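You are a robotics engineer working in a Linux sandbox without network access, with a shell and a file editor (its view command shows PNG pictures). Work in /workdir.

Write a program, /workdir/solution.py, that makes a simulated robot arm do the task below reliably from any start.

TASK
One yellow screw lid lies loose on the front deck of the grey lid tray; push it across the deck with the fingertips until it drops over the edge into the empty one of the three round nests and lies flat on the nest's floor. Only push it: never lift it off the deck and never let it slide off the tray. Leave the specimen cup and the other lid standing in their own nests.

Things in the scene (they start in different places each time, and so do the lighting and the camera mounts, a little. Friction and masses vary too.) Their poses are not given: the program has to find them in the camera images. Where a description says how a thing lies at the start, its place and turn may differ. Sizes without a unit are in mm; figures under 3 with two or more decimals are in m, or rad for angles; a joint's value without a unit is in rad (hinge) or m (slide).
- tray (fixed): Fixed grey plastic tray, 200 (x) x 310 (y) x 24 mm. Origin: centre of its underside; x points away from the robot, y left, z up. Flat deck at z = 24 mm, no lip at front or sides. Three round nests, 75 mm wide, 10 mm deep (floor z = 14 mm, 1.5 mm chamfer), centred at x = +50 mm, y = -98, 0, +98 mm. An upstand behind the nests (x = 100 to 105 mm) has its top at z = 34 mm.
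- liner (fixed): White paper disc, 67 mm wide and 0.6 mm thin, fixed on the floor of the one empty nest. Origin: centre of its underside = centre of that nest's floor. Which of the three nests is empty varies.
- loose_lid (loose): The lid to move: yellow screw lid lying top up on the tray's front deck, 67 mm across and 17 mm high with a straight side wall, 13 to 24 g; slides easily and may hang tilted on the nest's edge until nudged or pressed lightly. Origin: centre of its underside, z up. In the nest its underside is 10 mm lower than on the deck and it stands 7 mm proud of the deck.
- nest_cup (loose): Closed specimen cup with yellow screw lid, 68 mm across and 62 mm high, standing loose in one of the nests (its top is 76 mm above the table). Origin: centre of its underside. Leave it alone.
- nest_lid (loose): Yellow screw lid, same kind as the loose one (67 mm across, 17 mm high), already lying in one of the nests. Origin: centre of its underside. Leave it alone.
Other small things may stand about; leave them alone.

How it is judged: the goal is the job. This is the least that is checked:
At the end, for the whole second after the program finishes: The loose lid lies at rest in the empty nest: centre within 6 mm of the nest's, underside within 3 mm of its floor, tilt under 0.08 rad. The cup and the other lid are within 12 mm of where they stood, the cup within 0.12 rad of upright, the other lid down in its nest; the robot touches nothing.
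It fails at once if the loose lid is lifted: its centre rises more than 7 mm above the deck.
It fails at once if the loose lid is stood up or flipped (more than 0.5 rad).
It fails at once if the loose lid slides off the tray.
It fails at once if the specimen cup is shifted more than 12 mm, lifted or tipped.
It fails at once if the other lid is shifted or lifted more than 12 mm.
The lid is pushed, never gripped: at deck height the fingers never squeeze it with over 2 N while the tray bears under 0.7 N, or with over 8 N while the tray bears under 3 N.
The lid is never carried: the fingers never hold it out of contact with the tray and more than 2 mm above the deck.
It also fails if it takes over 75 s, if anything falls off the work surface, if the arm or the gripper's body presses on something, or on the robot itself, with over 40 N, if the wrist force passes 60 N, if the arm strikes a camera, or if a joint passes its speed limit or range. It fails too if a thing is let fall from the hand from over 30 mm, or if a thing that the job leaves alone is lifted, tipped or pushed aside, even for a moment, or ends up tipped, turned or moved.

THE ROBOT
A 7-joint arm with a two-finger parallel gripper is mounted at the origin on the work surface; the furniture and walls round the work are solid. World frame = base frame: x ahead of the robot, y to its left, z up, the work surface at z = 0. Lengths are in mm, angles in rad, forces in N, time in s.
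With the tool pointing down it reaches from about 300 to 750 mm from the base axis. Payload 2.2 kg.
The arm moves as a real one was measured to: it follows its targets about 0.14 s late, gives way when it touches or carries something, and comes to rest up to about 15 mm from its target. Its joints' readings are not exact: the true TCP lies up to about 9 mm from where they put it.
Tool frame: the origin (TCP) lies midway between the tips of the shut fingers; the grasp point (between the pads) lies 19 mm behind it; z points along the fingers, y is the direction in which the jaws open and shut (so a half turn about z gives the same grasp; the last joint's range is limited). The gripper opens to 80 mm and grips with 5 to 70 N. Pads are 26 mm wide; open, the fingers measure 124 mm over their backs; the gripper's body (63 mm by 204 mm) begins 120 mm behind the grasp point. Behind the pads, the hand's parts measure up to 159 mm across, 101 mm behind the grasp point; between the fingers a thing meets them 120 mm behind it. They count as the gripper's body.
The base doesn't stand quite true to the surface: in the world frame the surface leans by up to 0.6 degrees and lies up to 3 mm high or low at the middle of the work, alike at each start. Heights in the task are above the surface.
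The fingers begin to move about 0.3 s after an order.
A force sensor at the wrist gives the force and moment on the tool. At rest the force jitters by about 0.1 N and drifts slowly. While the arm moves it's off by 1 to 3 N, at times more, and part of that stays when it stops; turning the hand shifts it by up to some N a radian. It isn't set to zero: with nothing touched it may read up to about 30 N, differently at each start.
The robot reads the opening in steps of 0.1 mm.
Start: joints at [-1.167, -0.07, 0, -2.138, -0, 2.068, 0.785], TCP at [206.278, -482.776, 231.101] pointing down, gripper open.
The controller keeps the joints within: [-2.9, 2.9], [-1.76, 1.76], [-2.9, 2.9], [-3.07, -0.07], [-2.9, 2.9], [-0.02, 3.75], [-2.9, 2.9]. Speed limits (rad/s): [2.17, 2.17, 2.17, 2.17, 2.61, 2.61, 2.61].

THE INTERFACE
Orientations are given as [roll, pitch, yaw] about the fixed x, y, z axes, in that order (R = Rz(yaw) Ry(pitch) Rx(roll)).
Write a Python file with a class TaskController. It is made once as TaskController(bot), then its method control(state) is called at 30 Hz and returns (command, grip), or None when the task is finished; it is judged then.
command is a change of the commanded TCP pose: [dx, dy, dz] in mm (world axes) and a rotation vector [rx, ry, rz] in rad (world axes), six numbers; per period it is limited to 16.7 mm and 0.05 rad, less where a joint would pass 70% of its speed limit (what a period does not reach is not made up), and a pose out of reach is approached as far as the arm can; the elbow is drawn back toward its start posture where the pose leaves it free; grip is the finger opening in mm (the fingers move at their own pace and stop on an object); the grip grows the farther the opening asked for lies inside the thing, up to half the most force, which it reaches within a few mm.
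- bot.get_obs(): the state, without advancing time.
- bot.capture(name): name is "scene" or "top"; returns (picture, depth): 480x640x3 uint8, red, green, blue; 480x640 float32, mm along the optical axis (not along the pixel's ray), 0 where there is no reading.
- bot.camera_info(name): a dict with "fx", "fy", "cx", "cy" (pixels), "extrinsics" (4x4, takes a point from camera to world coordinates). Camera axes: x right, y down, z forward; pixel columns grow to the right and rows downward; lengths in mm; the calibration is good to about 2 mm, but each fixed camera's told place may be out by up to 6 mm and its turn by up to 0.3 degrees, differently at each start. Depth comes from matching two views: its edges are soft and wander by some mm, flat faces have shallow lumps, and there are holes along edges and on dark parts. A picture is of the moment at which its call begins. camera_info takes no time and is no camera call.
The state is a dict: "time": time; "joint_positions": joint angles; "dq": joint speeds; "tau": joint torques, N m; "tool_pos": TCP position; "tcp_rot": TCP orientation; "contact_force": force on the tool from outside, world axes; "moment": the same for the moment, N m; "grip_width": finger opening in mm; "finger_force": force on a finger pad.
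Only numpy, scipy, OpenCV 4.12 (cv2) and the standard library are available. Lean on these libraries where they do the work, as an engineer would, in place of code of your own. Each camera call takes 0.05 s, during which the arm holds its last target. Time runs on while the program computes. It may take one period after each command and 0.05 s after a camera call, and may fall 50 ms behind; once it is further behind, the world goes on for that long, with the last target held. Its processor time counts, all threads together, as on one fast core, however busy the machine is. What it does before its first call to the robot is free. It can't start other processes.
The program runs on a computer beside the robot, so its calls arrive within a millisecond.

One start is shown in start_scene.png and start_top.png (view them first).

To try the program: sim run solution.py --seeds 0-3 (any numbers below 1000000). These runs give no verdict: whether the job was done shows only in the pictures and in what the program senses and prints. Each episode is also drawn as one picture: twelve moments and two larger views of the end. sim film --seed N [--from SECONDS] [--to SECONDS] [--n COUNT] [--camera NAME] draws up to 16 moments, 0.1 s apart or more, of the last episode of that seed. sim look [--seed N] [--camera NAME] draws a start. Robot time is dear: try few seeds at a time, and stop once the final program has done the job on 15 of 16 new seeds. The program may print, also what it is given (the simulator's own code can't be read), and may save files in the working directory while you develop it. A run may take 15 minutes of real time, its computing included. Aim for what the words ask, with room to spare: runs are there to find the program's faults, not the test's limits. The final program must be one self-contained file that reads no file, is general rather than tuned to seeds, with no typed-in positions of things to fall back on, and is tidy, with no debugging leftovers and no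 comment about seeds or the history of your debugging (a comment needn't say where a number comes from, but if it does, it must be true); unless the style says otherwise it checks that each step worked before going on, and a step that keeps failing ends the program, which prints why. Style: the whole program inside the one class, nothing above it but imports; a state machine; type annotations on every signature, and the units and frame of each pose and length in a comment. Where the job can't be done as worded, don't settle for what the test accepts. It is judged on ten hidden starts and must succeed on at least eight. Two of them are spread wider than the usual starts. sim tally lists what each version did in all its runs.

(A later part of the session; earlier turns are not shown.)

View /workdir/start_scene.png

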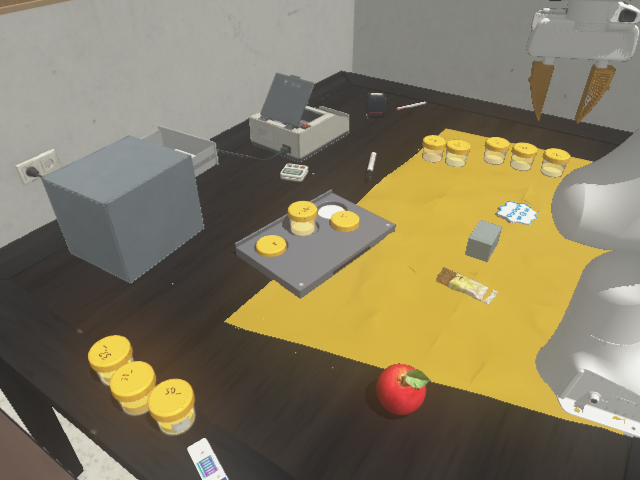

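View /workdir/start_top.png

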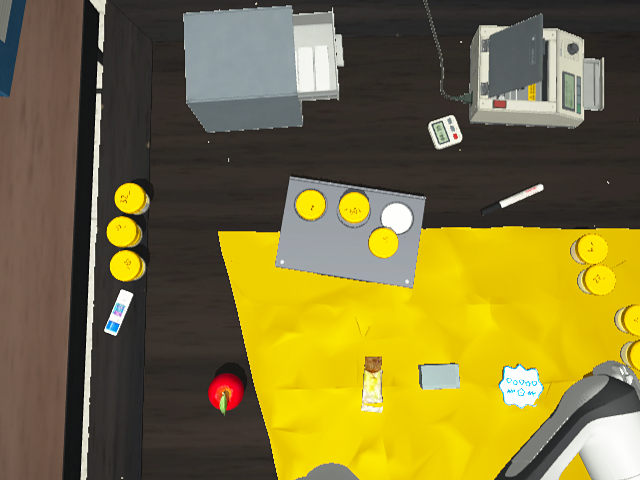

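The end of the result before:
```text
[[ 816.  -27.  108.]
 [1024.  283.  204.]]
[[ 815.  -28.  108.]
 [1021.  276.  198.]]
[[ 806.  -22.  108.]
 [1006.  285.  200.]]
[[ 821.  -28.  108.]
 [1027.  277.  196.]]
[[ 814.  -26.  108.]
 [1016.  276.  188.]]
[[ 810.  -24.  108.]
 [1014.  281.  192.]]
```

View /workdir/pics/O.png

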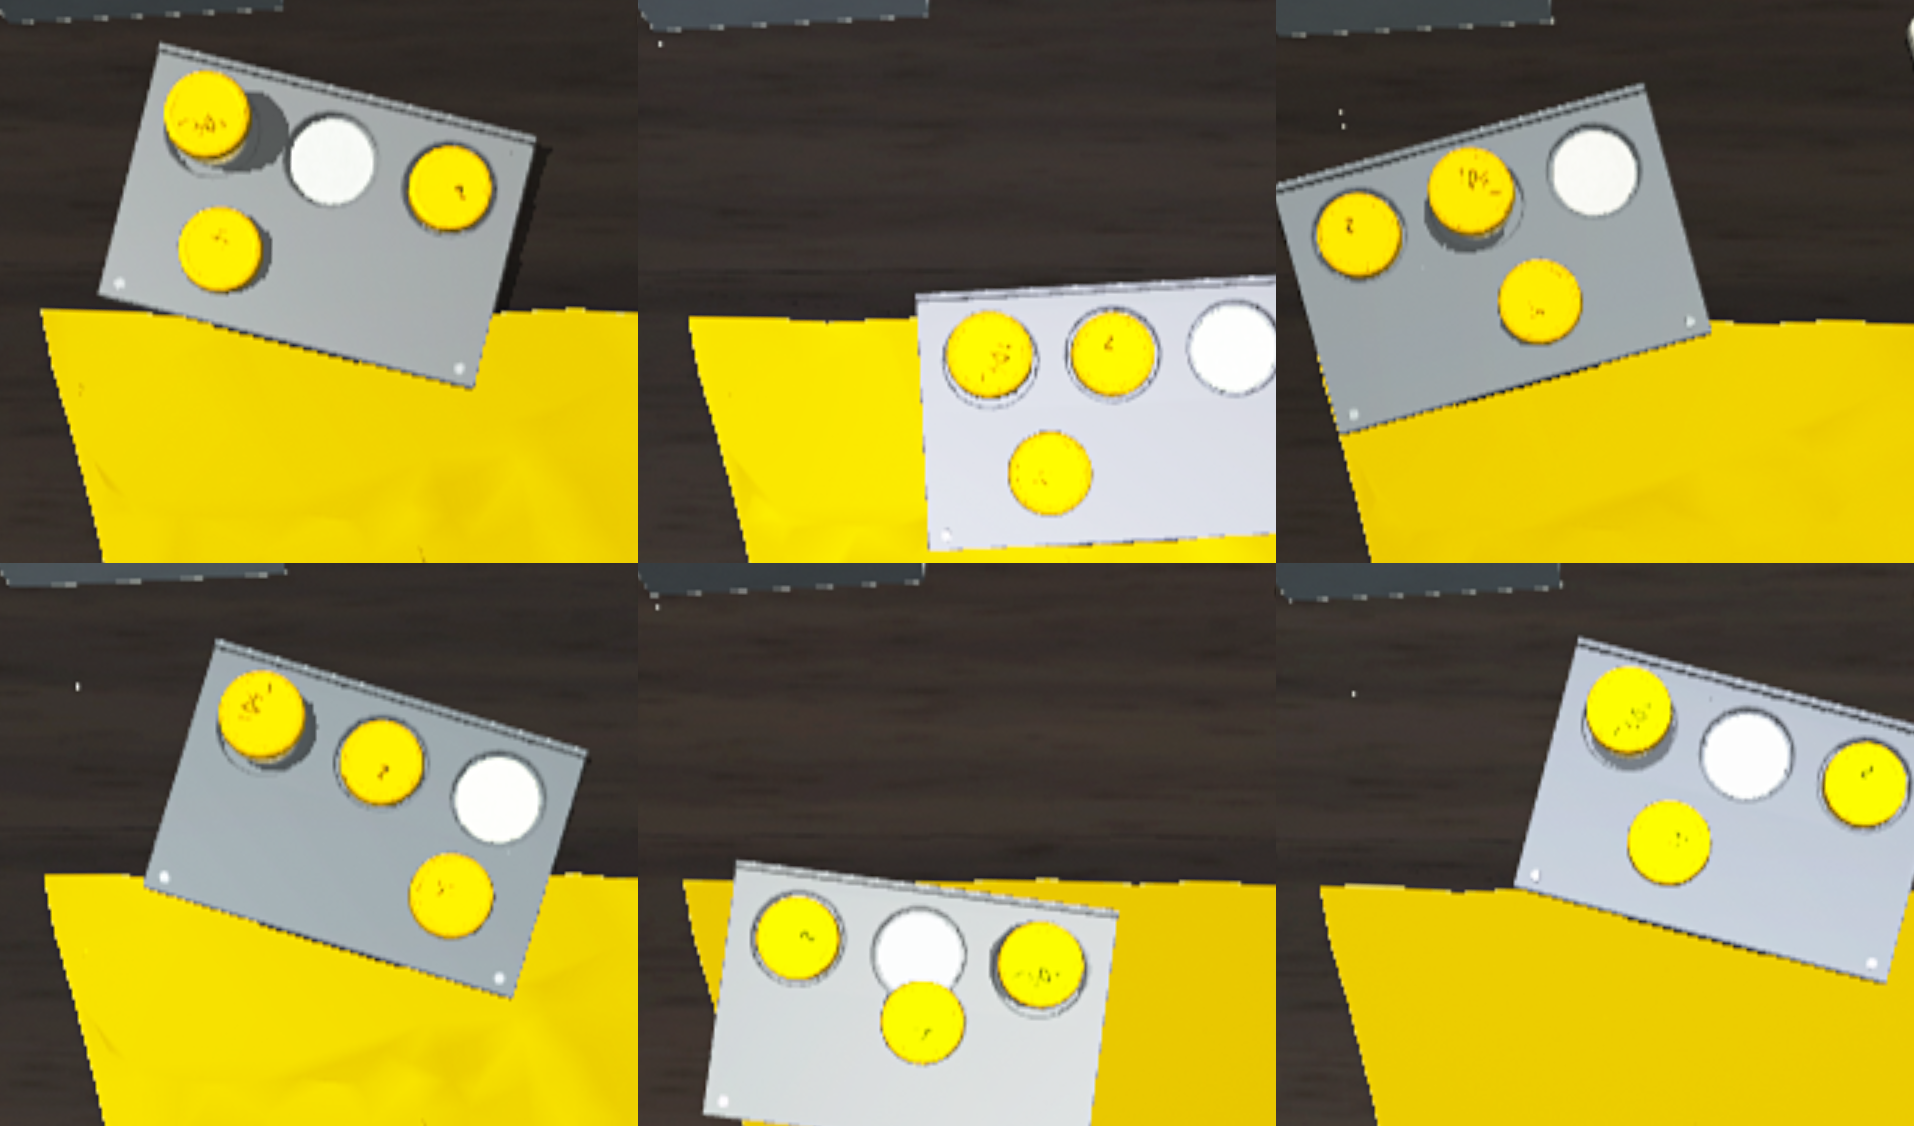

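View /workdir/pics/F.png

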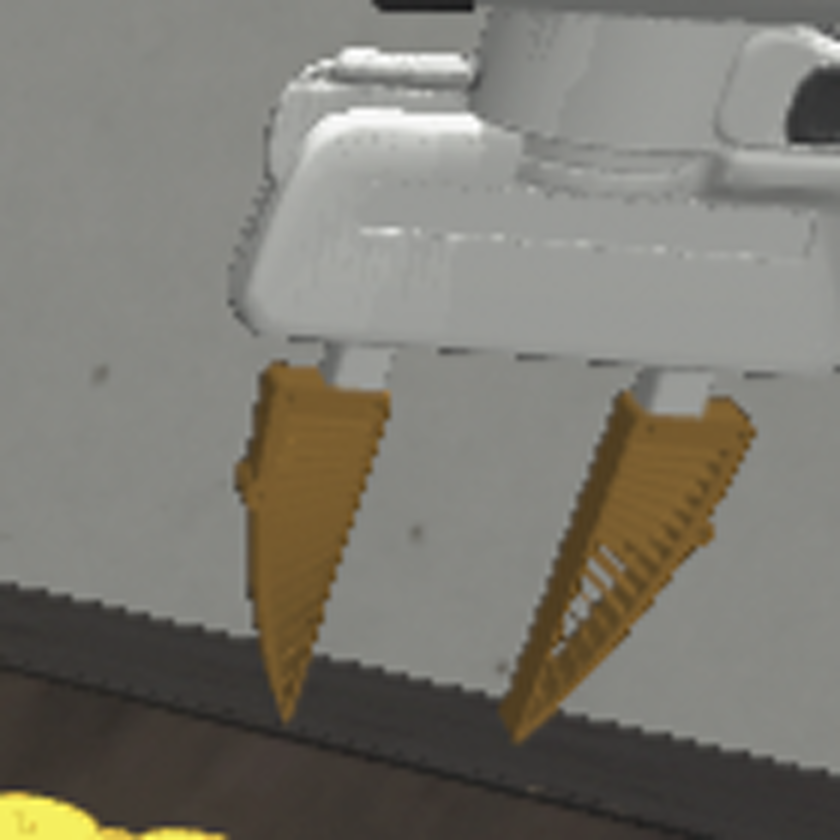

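```bash
cd /workdir; cat > exp1.py <<'E'
import numpy as np, pickle, cv2
from scipy.spatial.transform import Rotation as Rot
class TaskController:
    def __init__(s, bot):
        s.bot=bot; s.g=s.run(); s.log=[]; s.grip=0; s.shots=[]
    def control(s, st):
        s.st=st
        if not s.log:
            s.ref=np.r_[st['tool_pos'],st['tcp_rot'][2]]; s.hist=[s.ref.copy()]*6; s.cmd=st['tool_pos'].copy()
        try: next(s.g)
        except StopIteration:
            pickle.dump((s.log,s.shots),open('data/e1.pkl','wb')); return None
        s.hist=s.hist[1:]+[s.ref.copy()]
        d=s.hist[-1]-s.hist[-2]
        old=s.hist[0]
        e=old[:3]-st['tool_pos']
        er=(Rot.from_euler('xyz',[np.pi,0,old[3]])*Rot.from_euler('xyz',st['tcp_rot']).inv()).as_rotvec()
        c=np.r_[d[:3]+0.06*e, np.array([0,0,d[3]])+0.04*er]
        s.cmd+=c[:3]
        s.log.append(np.r_[st['time'],s.ref,st['tool_pos'],st['contact_force'],s.cmd,er,st['grip_width']])
        return c,s.grip
    def move(s,p,v,wait=15):
        a=s.ref.copy(); p=np.array(p,float)
        n=int(max(np.linalg.norm((p-a)[:3])/v,abs(p[3]-a[3])/0.8,0.3)*30*1.5)
        for k in range(1,n+1):
            u=k/n; s.ref=a+(p-a)*u*u*(3-2*u); yield
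        for k in range(wait): yield
    def shot(s):
        s.shots.append((s.st,{n:(s.bot.capture(n),s.bot.camera_info(n)) for n in('scene','top')}))
    def run(s):
        s.shot()
        yield from s.move([500,-20,160,0],300)
        yield from s.move([500,-20,45,0],150,30)
        f0=s.st['contact_force'][2]
        for k in range(150):
            s.ref=s.ref-[0,0,0.35,0]; yield
            if s.st['contact_force'][2]-f0>4: break
        z=s.st['tool_pos'][2]; print('touch',z)
        yield from s.move([500,-20,z+7,0],50,20)
        s.shot()
        yield from s.move([500,-20,z+7,1.0],50,20); s.shot()
        s.grip=36
        yield from s.move([500,-20,z+7,-0.5],50,20); s.shot()
        yield from s.move([500,-100,z+7,-0.5],30,20); s.shot()
        yield from s.move([530,-100,z+7,-0.5],20,30); s.shot()
        yield from s.move([530,-100,130,-0.5],150,0)
        yield from s.move([320,-50,150,0],300,15); s.shot()
E
sim run exp1.py --seeds 3; cat > v3.py <<'E'
import pickle,numpy as np,cv2
log,shots=pickle.load(open('data/e1.pkl','rb')); L=np.array(log)
np.set_printoptions(precision=1,suppress=True,linewidth=200)
for i in range(5,len(L),6): print(L[i,0].round(2),L[i,1:4],'err',L[i,5:8]-L[i-5,1:4],'F',L[i,8:11],'cmd-ref',L[i,11:14]-L[i,1:4],'rot',L[i,14:17]*1000)
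o=[]
for st,d in shots[1:6]:
    (im,z),i=d['scene'];E=i['extrinsics'];p=(st['tool_pos']-E[:3,3])@E[:3,:3];u,v=p[0]/p[2]*i['fx']+i['cx'],p[1]/p[2]*i['fy']+i['cy']
    c=cv2.resize(im[int(v)-60:int(v)+20,int(u)-40:int(u)+40],None,fx=8,fy=8,interpolation=0); cv2.circle(c,(int((40+u%1+.5)*8),int((60+v%1+.5)*8)),4,(255,0,0),-1); o.append(c)
o.append(cv2.resize(shots[-1][1]['top'][0][0],(640,640)))
cv2.imwrite('pics/F.png',np.vstack([np.hstack(o[:3]),np.hstack(o[3:])])[...,::-1])
E
python3 v3.py
```

View /workdir/pics/F.png

```text
seed 3: ran (27.1 s)
  peaks (forces smoothed over 0.04 s; joint_speed as a share of its limit): {'wrist_N': 13.88, 'joint_speed': 0.53}
  printed:
    touch 23.846295670292264
seed 3 drawn, picture: /workdir/pics/film_7_3.png
1 run
0.27 [ 210.8 -475.7  230.2] err [ 0.  -0.1 -0. ] F [1.8 0.1 0.5] cmd-ref [-0.  0.  0.] rot [0.2 0.  0.2]
0.47 [ 223.3 -455.9  227.1] err [-0.3 -3.6 -1.9] F [ 1.2 -1.5  0.4] cmd-ref [0.1 0.7 0.3] rot [-6.2 -3.5  9.1]
0.67 [ 242.5 -425.6  222.5] err [ 2.1 -6.2 -5.1] F [ 2.  -0.2 -0.1] cmd-ref [-0.2  2.6  1.8] rot [-15.1 -10.6  11.6]
0.87 [ 267.  -387.   216.5] err [ 3.3 -5.8 -3.6] F [ 2.7  0.5 -0.6] cmd-ref [-1.3  4.8  3.4] rot [-11.9 -16.4   8.2]
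1.07 [ 295.4 -342.3  209.6] err [ 3.4 -2.6 -0.4] F [ 1.8  0.2 -0.5] cmd-ref [-2.6  6.3  4. ] rot [ -7.  -14.8   5.7]
1.27 [ 326.4 -293.5  202.1] err [2.7 0.7 0.8] F [1.6 0.2 0.7] cmd-ref [-3.7  6.5  3.9] rot [ -3.8 -10.4   4.7]
1.47 [ 358.5 -242.9  194.3] err [1.2 2.5 0.6] F [ 2. -0.  0.] cmd-ref [-4.3  5.8  3.6] rot [-1.1 -6.7  4.4]
1.67 [ 390.4 -192.7  186.6] err [-0.3  2.9  0.3] F [0.3 0.5 0.4] cmd-ref [-4.5  4.8  3.5] rot [ 1.5 -3.2  4.2]
1.87 [ 420.6 -145.   179.3] err [-3.5  2.7  2.9] F [ 1.4 -0.1 -0.6] cmd-ref [-3.8  3.8  3. ] rot [8.4 2.9 4.3]
2.07 [ 447.9 -102.1  172.6] err [-8.6  2.   5.5] F [-0.4  0.2  0.9] cmd-ref [-1.5  2.9  1.2] rot [18.4 12.5  2.6]
2.27 [470.8 -66.  167.1] err [-11.4   2.3   2.9] F [ 1.5  0.8 -0.1] cmd-ref [ 2.4  2.2 -0.3] rot [12.2 16.9  3.2]
2.47 [488.  -39.  162.9] err [-7.9  3.4  1.6] F [0.5 0.6 0.3] cmd-ref [ 5.9  1.1 -1. ] rot [-6.4 16.   5.9]
2.67 [498.  -23.2 160.5] err [-3.6  1.9 -0.1] F [ 1.2  0.9 -1.5] cmd-ref [ 7.8  0.1 -1.3] rot [-13.8   9.2  -0.4]
2.87 [500. -20. 160.] err [ 0.2  2.1 -2. ] F [ 0.9  0.6 -0.2] cmd-ref [ 8.3 -0.5 -0.8] rot [-16.7   4.5  -8.7]
3.07 [500. -20. 160.] err [ 3.1  2.  -2.7] F [0.3 0.2 0.1] cmd-ref [ 7.5 -1.4  0.1] rot [-15.9   4.  -14.7]
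3.27 [500. -20. 160.] err [ 3.4  0.  -2.1] F [ 0.4 -0.   0.1] cmd-ref [ 6.3 -1.6  0.9] rot [-13.4   5.  -15.1]
3.47 [500.  -20.  153.3] err [ 3.5 -0.2 -2. ] F [ 0.1  0.1 -0. ] cmd-ref [ 5.1 -1.5  1.7] rot [-11.5   5.1 -15.6]
3.67 [500.  -20.  131.7] err [ 2.9 -0.1  4.2] F [0.1 0.1 1.1] cmd-ref [ 3.9 -1.5  1.3] rot [ -7.7   0.7 -12.5]
3.87 [500.  -20.  102.5] err [ 3.5 -0.4  6.9] F [0.2 0.7 0.4] cmd-ref [ 2.7 -1.4 -1.1] rot [-4.6  0.9 -8.8]
4.07 [500.  -20.   73.3] err [ 1.9 -0.7  2.6] F [ 0.6 -0.3  0.3] cmd-ref [ 1.7 -1.2 -2.8] rot [-3.5 -1.8 -6. ]
4.27 [500.  -20.   51.7] err [ 0.6 -0.4 -0.8] F [ 1.1  0.2 -0.6] cmd-ref [ 1.4 -1.  -2.9] rot [-3.8 -5.1 -4. ]
4.47 [500. -20.  45.] err [ 0.4  0.1 -2.2] F [0.2 0.3 0.3] cmd-ref [ 1.2 -0.9 -2.3] rot [-4.6 -7.6 -2.7]
4.67 [500. -20.  45.] err [ 0.2  0.2 -3.5] F [0.2 0.4 0.6] cmd-ref [ 1.2 -1.  -1.2] rot [-4.2 -9.3 -2.3]
4.87 [500. -20.  45.] err [ 0.9  0.2 -3.5] F [-0.1  0.7  0.3] cmd-ref [ 0.9 -1.1  0.1] rot [-2.1 -7.2 -3. ]
5.07 [500. -20.  45.] err [ 1.2 -0.1 -3.5] F [0.3 0.3 0.2] cmd-ref [ 0.5 -1.2  1.3] rot [-0.  -6.1 -3.5]
5.27 [500. -20.  45.] err [ 1.5 -0.5 -3.6] F [ 0.3  0.5 -0.1] cmd-ref [ 0.  -1.   2.6] rot [ 1.8 -5.4 -3.7]
5.47 [500.  -20.   44.6] err [ 1.6 -0.8 -3.7] F [ 0.2  0.5 -0. ] cmd-ref [-0.5 -0.8  3.9] rot [ 3.5 -5.  -4. ]
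5.67 [500.  -20.   42.5] err [ 1.8 -1.1 -3. ] F [0.3 0.4 0.2] cmd-ref [-1.1 -0.4  5.2] rot [ 5.1 -4.4 -4.4]
5.87 [500.  -20.   40.4] err [ 2.2 -1.4 -0.9] F [0.5 0.4 0.2] cmd-ref [-1.9  0.1  5.8] rot [ 6.6 -3.2 -4.7]
6.07 [500.  -20.   38.3] err [ 2.1 -1.6  0.6] F [0.4 0.4 0.2] cmd-ref [-2.6  0.6  5.8] rot [ 7.9 -1.5 -5. ]
6.27 [500.  -20.   36.2] err [ 1.1 -1.7  1.3] F [0.3 0.6 0.2] cmd-ref [-3.2  1.2  5.4] rot [ 9.  -0.1 -5.3]
6.47 [500.  -20.   34.1] err [-0.1 -1.7  2. ] F [0.4 0.3 0.2] cmd-ref [-3.3  1.8  4.8] rot [ 9.7  0.9 -5.5]
6.67 [500. -20.  32.] err [-1.  -1.3  2.9] F [0.5 0.6 0.4] cmd-ref [-3.1  2.4  3.9] rot [ 8.8  1.9 -3.3]
6.87 [500.  -20.   29.9] err [-1.7 -0.8  4.1] F [0.2 0.3 0. ] cmd-ref [-2.6  2.7  2.6] rot [ 7.6  3.  -0.8]
7.07 [500.  -20.   27.8] err [-2.1 -0.4  4.7] F [ 0.3 -0.1  0.4] cmd-ref [-1.9  2.9  1. ] rot [6.5 3.9 1.4]
7.27 [500.  -20.   25.7] err [-2.1 -0.1  3.2] F [ 0.3  0.1 -0. ] cmd-ref [-1.2  3.  -0.4] rot [5.1 3.5 3.3]
7.47 [500.  -20.   23.6] err [-2.4  0.1  1.2] F [0.3 0.4 0. ] cmd-ref [-0.3  3.  -1.1] rot [3.9 2.3 5. ]
7.67 [500.  -20.   22.1] err [-2.4  0.2  0.5] F [-0.8  0.4  4.3] cmd-ref [ 0.6  3.  -1.4] rot [3.2 2.1 6.4]
7.87 [500.  -20.   26.9] err [-2.4  0.2  1.4] F [-1.1  0.1  4.4] cmd-ref [ 1.4  2.9 -1.9] rot [2.9 2.  7.9]
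8.07 [500.  -20.   30.8] err [-2.1  0.2 -3.9] F [-1.5  0.2  2.6] cmd-ref [ 2.3  2.8 -1.3] rot [2.4 2.5 9.8]
8.27 [500.  -20.   30.8] err [-0.3  0.3 -5.8] F [0.3 0.3 0.2] cmd-ref [2.7 2.8 0.7] rot [ 2.   5.6 11. ]
8.47 [500.  -20.   30.8] err [ 1.8  0.5 -4.5] F [ 0.3  0.2 -0. ] cmd-ref [2.3 2.6 2.5] rot [ 2.   8.7 11.8]
8.67 [500.  -20.   30.8] err [ 2.   0.3 -3.9] F [ 0.3  0.4 -0.1] cmd-ref [1.6 2.5 4. ] rot [ 1.7  6.7 10.6]
8.97 [500.  -20.   30.8] err [ 1.9  0.1 -3.5] F [ 0.5  0.4 -0.2] cmd-ref [0.9 2.4 5.3] rot [1.3 4.  7.1]
9.17 [500.  -20.   30.8] err [ 1.6  0.1 -3.3] F [0.3 0.3 0.3] cmd-ref [0.3 2.4 6.5] rot [1.1 2.1 1.3]
9.37 [500.  -20.   30.8] err [ 1.4  0.1 -2.9] F [-0.2  0.2 -0.2] cmd-ref [-0.3  2.4  7.6] rot [1.1 0.2 3.3]
9.57 [500.  -20.   30.8] err [ 1.1 -0.  -1.8] F [ 0.3 -0.5  0.4] cmd-ref [-0.7  2.3  8.4] rot [ 1.3 -1.1  6.3]
9.77 [500.  -20.   30.8] err [ 0.7  0.3 -0.9] F [0.  0.1 0.4] cmd-ref [-1.   2.3  8.9] rot [ 1.3 -2.1  8.4]
9.97 [500.  -20.   30.8] err [ 0.5  2.1 -0.4] F [-0.4 -0.8 -0.4] cmd-ref [-1.2  1.9  9.1] rot [ 0.7 -3.   8.7]
10.17 [500.  -20.   30.8] err [ 0.3  2.9 -0.3] F [-0.6 -0.2 -0.1] cmd-ref [-1.4  0.9  9.2] rot [-0.6 -3.6  8.8]
10.37 [500.  -20.   30.8] err [ 0.1  1.9 -0.2] F [-1.5 -0.5 -0.3] cmd-ref [-1.5  0.1  9.3] rot [-1.9 -4.   9.3]
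10.57 [500.  -20.   30.8] err [-0.   1.1 -0.2] F [-0.8 -0.7 -0.2] cmd-ref [-1.5 -0.4  9.4] rot [-2.6 -4.3  9. ]
10.77 [500.  -20.   30.8] err [ 0.   1.  -0.2] F [-0.7 -1.1 -0.3] cmd-ref [-1.5 -0.8  9.4] rot [-2.7 -4.2  7.2]
10.97 [500.  -20.   30.8] err [ 0.1  1.  -0. ] F [-0.8 -1.   0.1] cmd-ref [-1.5 -1.2  9.5] rot [-2.6 -4.  -1.2]
11.17 [500.  -20.   30.8] err [0.2 1.  0.1] F [-0.7 -1.  -0. ] cmd-ref [-1.5 -1.5  9.4] rot [-2.6 -3.7 -4. ]
11.37 [500.  -20.   30.8] err [0.2 0.9 0.2] F [-0.7 -0.9  0.1] cmd-ref [-1.6 -1.9  9.4] rot [-2.6 -3.6 -4.1]
11.67 [500.  -20.   30.8] err [0.3 0.  0.4] F [-0.7 -0.8 -0.1] cmd-ref [-1.7 -2.   9.3] rot [-2.2 -3.2 -3.3]
11.87 [500.  -20.   30.8] err [ 0.2 -2.4  0.4] F [-0.1 -0.7 -0.4] cmd-ref [-1.8 -1.6  9.1] rot [ -1.4  -3.1 -21.1]
12.07 [500.  -20.   30.8] err [ 0.1 -4.1  0.4] F [-0.7 -1.3 -0.2] cmd-ref [-1.8 -0.3  9. ] rot [ -0.2  -3.3 -24.5]
12.27 [500.  -20.   30.8] err [ 0.1 -3.   0.3] F [-0.5 -0.5  0.4] cmd-ref [-1.9  1.   8.9] rot [  1.9  -3.5 -22.9]
12.47 [500.  -20.   30.8] err [ 0.1 -1.5  0.2] F [-0.7 -0.5 -0.3] cmd-ref [-1.9  1.8  8.8] rot [  4.1  -3.8 -20.6]
12.67 [500.  -20.   30.8] err [ 0.1 -1.   0.2] F [-0.3 -0.1  0.2] cmd-ref [-2.   2.2  8.7] rot [  4.5  -3.9 -17.4]
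12.87 [500.  -20.   30.8] err [ 0.2 -0.9  0.2] F [-0.3 -0.  -0.1] cmd-ref [-2.   2.5  8.6] rot [  4.8  -3.8 -14.3]
13.07 [500.  -20.   30.8] err [ 0.2 -0.6  0.3] F [ 0.1 -0.1  0.1] cmd-ref [-2.1  2.8  8.5] rot [  5.1  -3.7 -11.7]
13.27 [500.  -20.   30.8] err [ 0.2 -0.4  0.3] F [-0.5 -0.2 -0.5] cmd-ref [-2.2  3.   8.4] rot [ 5.5 -3.7 -9.5]
13.47 [500.  -20.   30.8] err [ 0.3 -0.3  0.4] F [0.9 0.2 0.1] cmd-ref [-2.3  3.1  8.3] rot [ 5.8 -3.6 -7.6]
13.67 [500.  -20.   30.8] err [ 0.3 -0.2  0.4] F [0.5 0.1 0.1] cmd-ref [-2.4  3.2  8.1] rot [ 5.9 -3.5 -6.1]
13.87 [500.  -20.   30.8] err [ 0.4 -0.   0.5] F [-1.1  0.2  1. ] cmd-ref [-2.5  3.2  8. ] rot [ 5.8 -3.2 -5.3]
14.07 [500.  -20.   30.8] err [-1.   0.6  0.3] F [-3.2  1.   2.2] cmd-ref [-2.5  3.1  7.8] rot [ 4.9 -4.4 -6.1]
14.27 [500.  -20.   30.8] err [-2.2  1.   0.8] F [-2.7  1.1  2.2] cmd-ref [-1.8  2.8  7.6] rot [ 3.8 -4.5 -5.1]
14.47 [500.  -20.   30.8] err [-2.4  1.2  1. ] F [-2.7  1.   2.8] cmd-ref [-0.9  2.4  7.3] rot [ 2.7 -4.3 -1.2]
14.67 [500.  -20.   30.8] err [-2.5  1.3  1. ] F [-3.1  1.2  2.8] cmd-ref [-0.   2.   6.9] rot [ 2.  -4.3  1.5]
14.87 [500.  -20.   30.8] err [-2.5  1.3  1. ] F [-3.3  1.1  2.8] cmd-ref [0.8 1.5 6.6] rot [ 1.9 -4.3  1.8]
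15.17 [500.  -20.3  30.8] err [-2.5  1.3  1. ] F [-3.3  1.2  2.8] cmd-ref [1.7 1.  6.2] rot [ 1.8 -4.3  1.9]
15.37 [500.  -21.6  30.8] err [-2.5  1.8  1. ] F [-3.2  1.1  2.9] cmd-ref [2.6 0.5 5.9] rot [ 1.7 -4.3  2.1]
15.57 [500.  -23.9  30.8] err [-2.5  3.   1. ] F [-3.5  1.3  3.2] cmd-ref [ 3.5 -0.4  5.5] rot [ 1.5 -4.3  3. ]
15.77 [500.  -27.1  30.8] err [-2.5  4.1  1. ] F [-4.6  3.1  5.3] cmd-ref [ 4.4 -1.7  5.1] rot [ 1.  -4.3  6.6]
15.97 [500.  -31.   30.8] err [-2.4  6.   1.5] F [-6.8  4.   7.4] cmd-ref [ 5.3 -3.6  4.7] rot [ 0.4 -3.5 10.6]
16.17 [500.  -35.6  30.8] err [-2.8  5.9  2.6] F [-8.4  4.4  8.7] cmd-ref [ 6.2 -5.8  3.9] rot [-0.6 -4.1  9.7]
16.37 [500.  -40.7  30.8] err [-0.7  1.   3.9] F [0.5 0.3 0.4] cmd-ref [ 7.1 -7.1  2.8] rot [-0.3  4.6 15.9]
16.57 [500.  -46.3  30.8] err [ 1.8 -5.2  4.1] F [1.2 0.1 0.3] cmd-ref [ 6.6 -6.   1.2] rot [ 1.  15.3 22. ]
16.77 [500.  -52.   30.8] err [ 0.5 -4.   2.3] F [0.7 0.4 0.1] cmd-ref [ 6.2 -4.2  0.1] rot [ 1.1 12.5 18.6]
16.97 [500.  -58.   30.8] err [-0.4 -1.4  1. ] F [0.8 1.  0.4] cmd-ref [ 6.2 -3.3 -0.4] rot [ 1.1 10.1 13.6]
17.17 [500.  -64.   30.8] err [ 0.1 -0.9  0.6] F [ 1.4  0.8 -0.5] cmd-ref [ 6.3 -3.  -0.6] rot [ 1.5 10.3 10.3]
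17.37 [500.  -69.9  30.8] err [ 1.1 -1.   0.3] F [ 1.1  0.2 -0.1] cmd-ref [ 6.  -2.6 -0.8] rot [ 1.9 11.1  7.8]
17.57 [500.  -75.6  30.8] err [ 1.6 -0.8 -0.1] F [ 1.   0.7 -0.1] cmd-ref [ 5.5 -2.3 -0.8] rot [ 2.3 11.4  5.7]
17.77 [500.  -81.   30.8] err [ 1.8 -0.6 -0.3] F [1.6 0.6 0.1] cmd-ref [ 4.9 -2.  -0.7] rot [ 2.6 11.7  4.2]
17.97 [500.  -86.   30.8] err [ 1.4 -0.4 -0.4] F [1.2 0.2 0.3] cmd-ref [ 4.3 -1.9 -0.6] rot [2.5 9.9 3.1]
18.17 [500.  -90.4  30.8] err [ 0.9 -0.3 -0.2] F [ 1.6 -0.2  0.1] cmd-ref [ 3.9 -1.7 -0.5] rot [2.2 7.4 2.4]
18.37 [500.  -94.1  30.8] err [ 0.5 -0.3 -0. ] F [1.3 0.5 0.1] cmd-ref [ 3.7 -1.6 -0.4] rot [1.9 5.5 1.9]
18.57 [500.  -97.   30.8] err [ 0.3 -0.3 -0. ] F [1.4 0.5 0.1] cmd-ref [ 3.6 -1.5 -0.4] rot [1.7 3.9 1.6]
18.77 [500.  -99.   30.8] err [ 0.1 -0.4 -0.1] F [ 1.   0.7 -0. ] cmd-ref [ 3.5 -1.4 -0.4] rot [1.5 2.7 1.4]
18.97 [500.  -99.9  30.8] err [ 0.1 -0.5 -0.1] F [1.2 0.6 0.1] cmd-ref [ 3.5 -1.2 -0.4] rot [1.3 1.9 1.4]
19.17 [ 500.  -100.    30.8] err [ 0.1 -0.2 -0.1] F [ 1.2  0.4 -0. ] cmd-ref [ 3.4 -1.1 -0.3] rot [0.7 1.4 1.2]
19.37 [ 500.  -100.    30.8] err [ 0.2  0.1 -0.1] F [1.  0.4 0.2] cmd-ref [ 3.4 -1.1 -0.3] rot [0.1 1.1 1. ]
19.57 [ 500.  -100.    30.8] err [ 0.1  0.3 -0.1] F [1.1 0.4 0.1] cmd-ref [ 3.3 -1.2 -0.3] rot [-0.5  0.9  0.9]
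19.87 [ 500.1 -100.    30.8] err [ 0.1  0.3 -0.1] F [1.2 0.3 0.2] cmd-ref [ 3.3 -1.3 -0.2] rot [-1.2  0.8  1.3]
20.07 [ 501.2 -100.    30.8] err [0.1 0.4 0. ] F [1.  0.5 0.1] cmd-ref [ 3.2 -1.4 -0.2] rot [-1.5  0.8  1.3]
20.27 [ 503.4 -100.    30.8] err [-0.2  0.4  0.2] F [0.9 0.1 0.1] cmd-ref [ 3.2 -1.5 -0.3] rot [-1.8  0.9  0.9]
20.47 [ 506.4 -100.    30.8] err [-0.3  0.4  0.3] F [ 0.9  0.4 -0. ] cmd-ref [ 3.3 -1.7 -0.4] rot [-2.1  1.   0.2]
20.67 [ 510.  -100.    30.8] err [-0.4  0.4  0.4] F [0.8 0.1 0.2] cmd-ref [ 3.5 -1.9 -0.5] rot [-2.3  0.8 -0.7]
20.87 [ 514.  -100.    30.8] err [-0.4  0.4  0.3] F [1.2 0.6 0.4] cmd-ref [ 3.6 -2.  -0.6] rot [-2.5  0.7 -2. ]
21.07 [ 518.  -100.    30.8] err [-0.4  0.3  0.2] F [0.6 0.3 0.2] cmd-ref [ 3.8 -2.1 -0.7] rot [-2.7  0.3 -3.2]
21.27 [ 521.8 -100.    30.8] err [-0.5  0.2  0.3] F [0.7 0.6 0.4] cmd-ref [ 3.9 -2.2 -0.8] rot [-2.8  0.1 -4.4]
21.47 [ 525.2 -100.    30.8] err [-0.5  0.1  0.2] F [0.6 0.7 0.8] cmd-ref [ 4.1 -2.2 -0.9] rot [-2.9 -0.2 -5.6]
21.67 [ 527.8 -100.    30.8] err [-0.4  0.1  0.3] F [0.4 0.5 0.9] cmd-ref [ 4.3 -2.2 -1. ] rot [-3.1 -0.4 -6.7]
21.87 [ 529.5 -100.    30.8] err [-0.4  0.1  0.2] F [0.6 0.5 1.2] cmd-ref [ 4.4 -2.3 -1.1] rot [-3.3 -0.8 -7.6]
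22.07 [ 530.  -100.    30.8] err [-0.2  0.1  0.2] F [0.4 0.7 1.1] cmd-ref [ 4.5 -2.3 -1.2] rot [-3.3 -0.8 -8.1]
22.27 [ 530.  -100.    30.8] err [-0.2  0.1  0.2] F [0.1 0.6 1.3] cmd-ref [ 4.6 -2.3 -1.2] rot [-3.4 -1.2 -8.3]
22.47 [ 530.  -100.    30.8] err [-0.2  0.1  0.2] F [0.2 0.6 1.4] cmd-ref [ 4.7 -2.4 -1.3] rot [-3.5 -1.2 -8.3]
22.67 [ 530.  -100.    30.8] err [-0.2  0.1  0.2] F [0.3 0.6 1.4] cmd-ref [ 4.8 -2.4 -1.4] rot [-3.5 -1.2 -8.3]
22.87 [ 530.  -100.    30.8] err [-0.2  0.1  0.2] F [0.1 0.6 1.2] cmd-ref [ 4.8 -2.5 -1.4] rot [-3.5 -1.2 -8. ]
23.07 [ 530.  -100.    31.2] err [-0.2  0.2  0.1] F [0.3 0.7 1.4] cmd-ref [ 4.9 -2.5 -1.5] rot [-3.5 -1.2 -6.1]
23.37 [ 530.  -100.    45.4] err [ 0.6  0.2 -0.6] F [1.2 0.2 0. ] cmd-ref [ 4.9 -2.6 -1.5] rot [-3.3 -0.1 -3.9]
23.57 [ 530.  -100.    72.8] err [  4.6  -0.3 -10.6] F [ 1.6  0.6 -1.3] cmd-ref [ 3.9 -2.6  0.7] rot [-4.6 -3.8 -2.1]
23.77 [ 530.  -100.   102.8] err [  7.7  -0.1 -13. ] F [ 1.9  0.3 -0.6] cmd-ref [ 1.5 -2.5  5.5] rot [-7.5 -6.8 -1. ]
23.97 [ 530.  -100.   124.9] err [ 6.9  0.9 -4.4] F [1.3 0.4 0.5] cmd-ref [-1.3 -2.7  8.5] rot [-10.   -2.   -0.2]
24.17 [527.6 -99.4 130.2] err [3.7 1.5 2.5] F [1.  0.1 1. ] cmd-ref [-3.1 -3.2  8.4] rot [-10.3   4.2   0.4]
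24.37 [497.2 -92.2 133.1] err [4.7 0.1 4.3] F [ 2.6 -0.3  0.6] cmd-ref [-4.3 -3.5  6.9] rot [-6.   1.6  7.1]
24.57 [444.6 -79.7 138.1] err [10.4 -1.3 -3.3] F [1.6 0.5 0.3] cmd-ref [-7.2 -3.2  7. ] rot [ -7.3 -21.7  23. ]
24.77 [386.4 -65.8 143.7] err [11.8 -3.1 -2.2] F [ 2.  -0.5 -0. ] cmd-ref [-11.4  -2.4   8.2] rot [ -8.9 -29.6  27.3]
24.97 [339.4 -54.6 148.2] err [ 7.  -5.2  3.5] F [-0.   1.5  0.8] cmd-ref [-15.   -0.7   7.8] rot [ -4.6 -20.4  28.9]
25.17 [320. -50. 150.] err [-2.5 -2.7  5.7] F [0.1 1.2 0.1] cmd-ref [-15.4   0.7   5.9] rot [  0.8 -11.2  26.3]
25.37 [320. -50. 150.] err [-10.4   0.6   4.7] F [-0.1  0.6  0.4] cmd-ref [-13.   1.   4.] rot [ 5.1 10.7 14.6]
25.57 [320. -50. 150.] err [-13.1   1.4   3.5] F [ 0.4  0.5 -0.1] cmd-ref [-8.4  0.5  2.7] rot [ 4.2 11.8  4.3]
```

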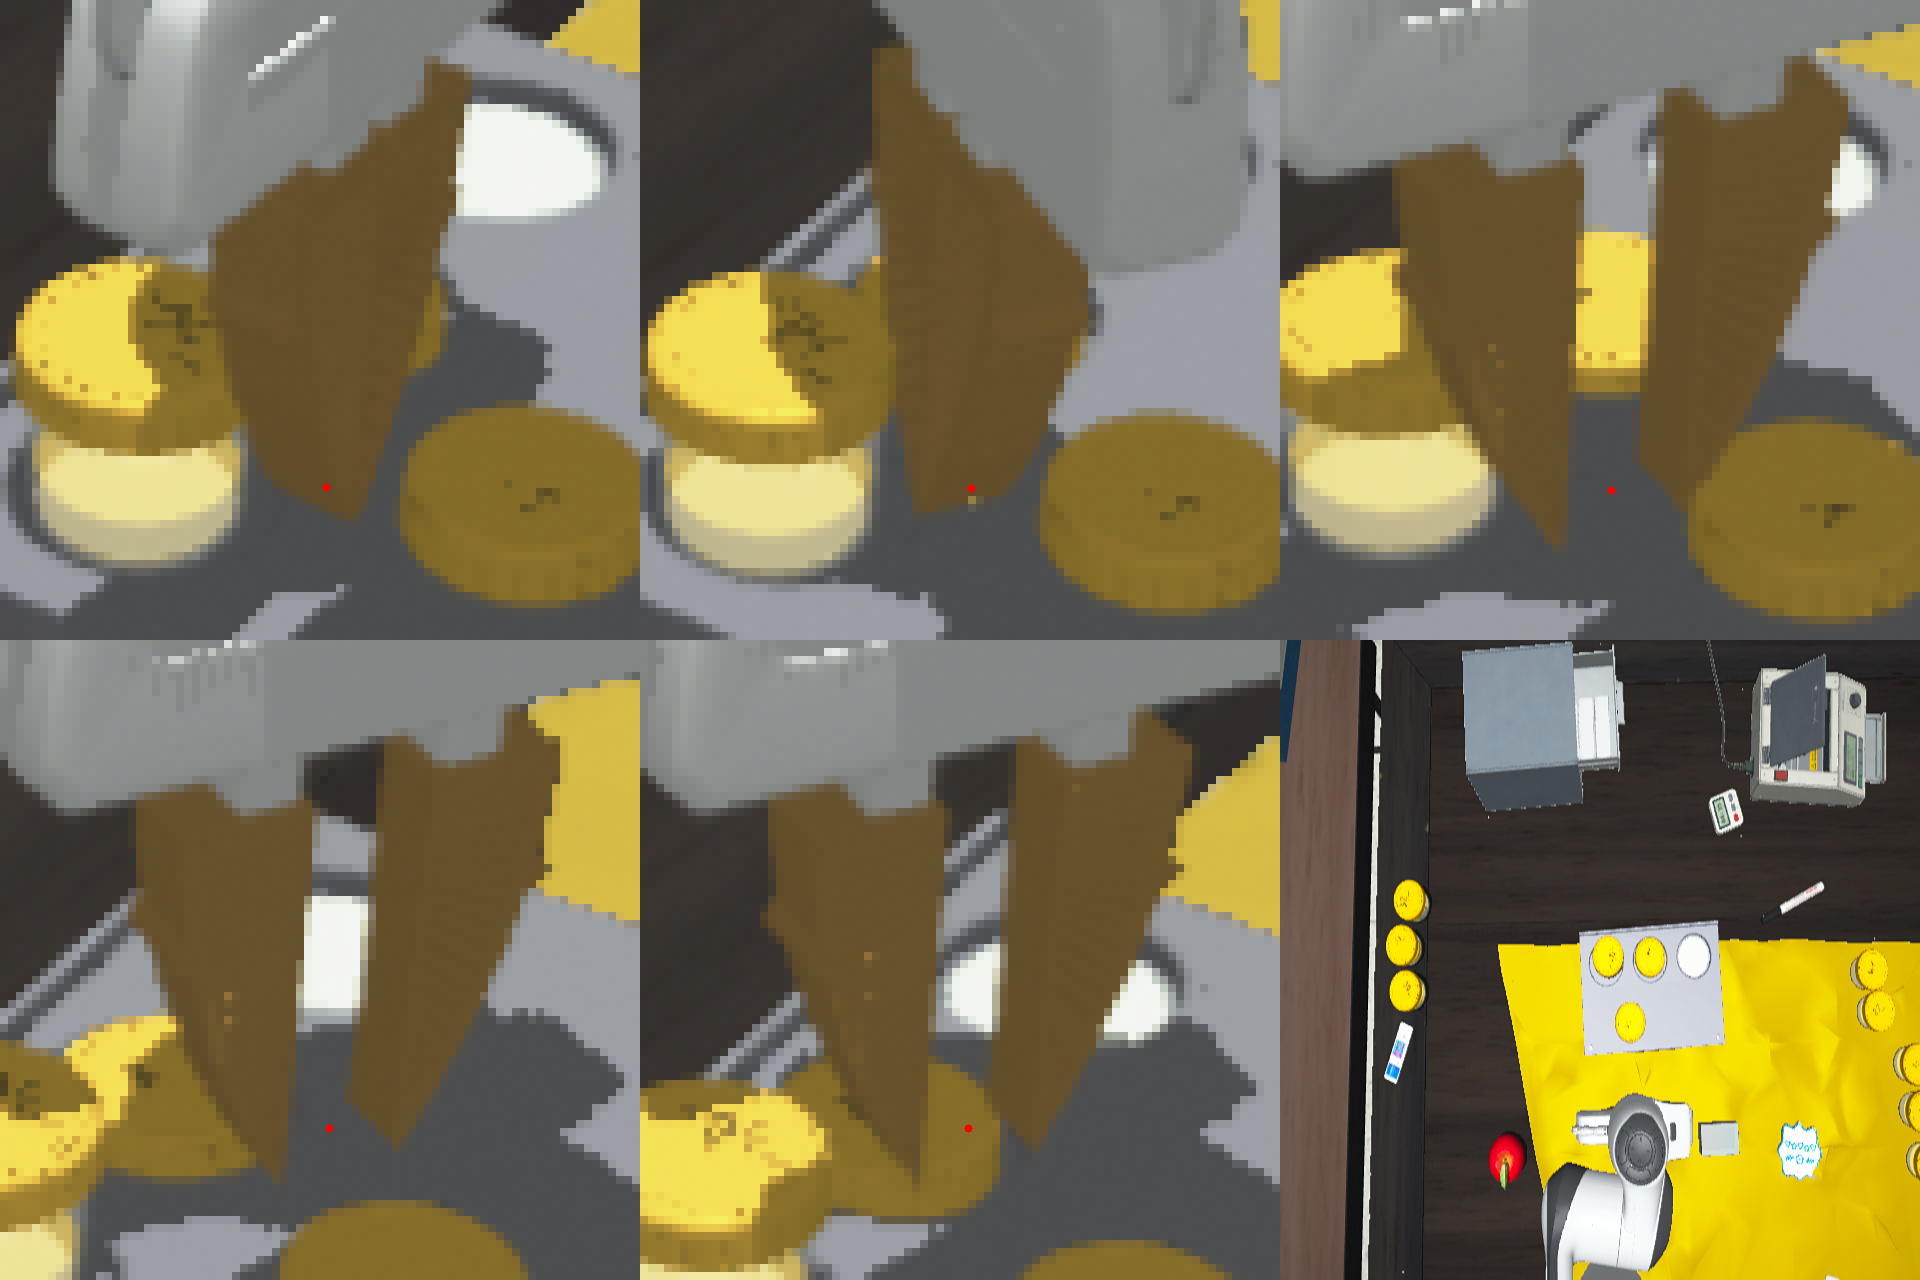

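```bash
cd /workdir; for s in $(seq 10 41); do sim look --seed $s --camera top; done | tail -3; ls pics | head -50
```

```text
picture: /workdir/pics/look_30.png
picture: /workdir/pics/look_31.png
picture: /workdir/pics/look_32.png
D.png
F.png
O.png
S.png
T.png
film_7_3.png
look_1.png
look_10.png
look_11.png
look_12.png
look_13.png
look_14.png
look_15.png
look_16.png
look_17.png
look_18.png
look_19.png
look_2.png
look_20.png
look_21.png
look_22.png
look_23.png
look_24.png
look_25.png
look_26.png
look_27.png
look_28.png
look_29.png
look_3.png
look_30.png
look_31.png
look_32.png
look_4.png
look_5.png
look_6.png
look_7.png
look_8.png
look_9.png
```

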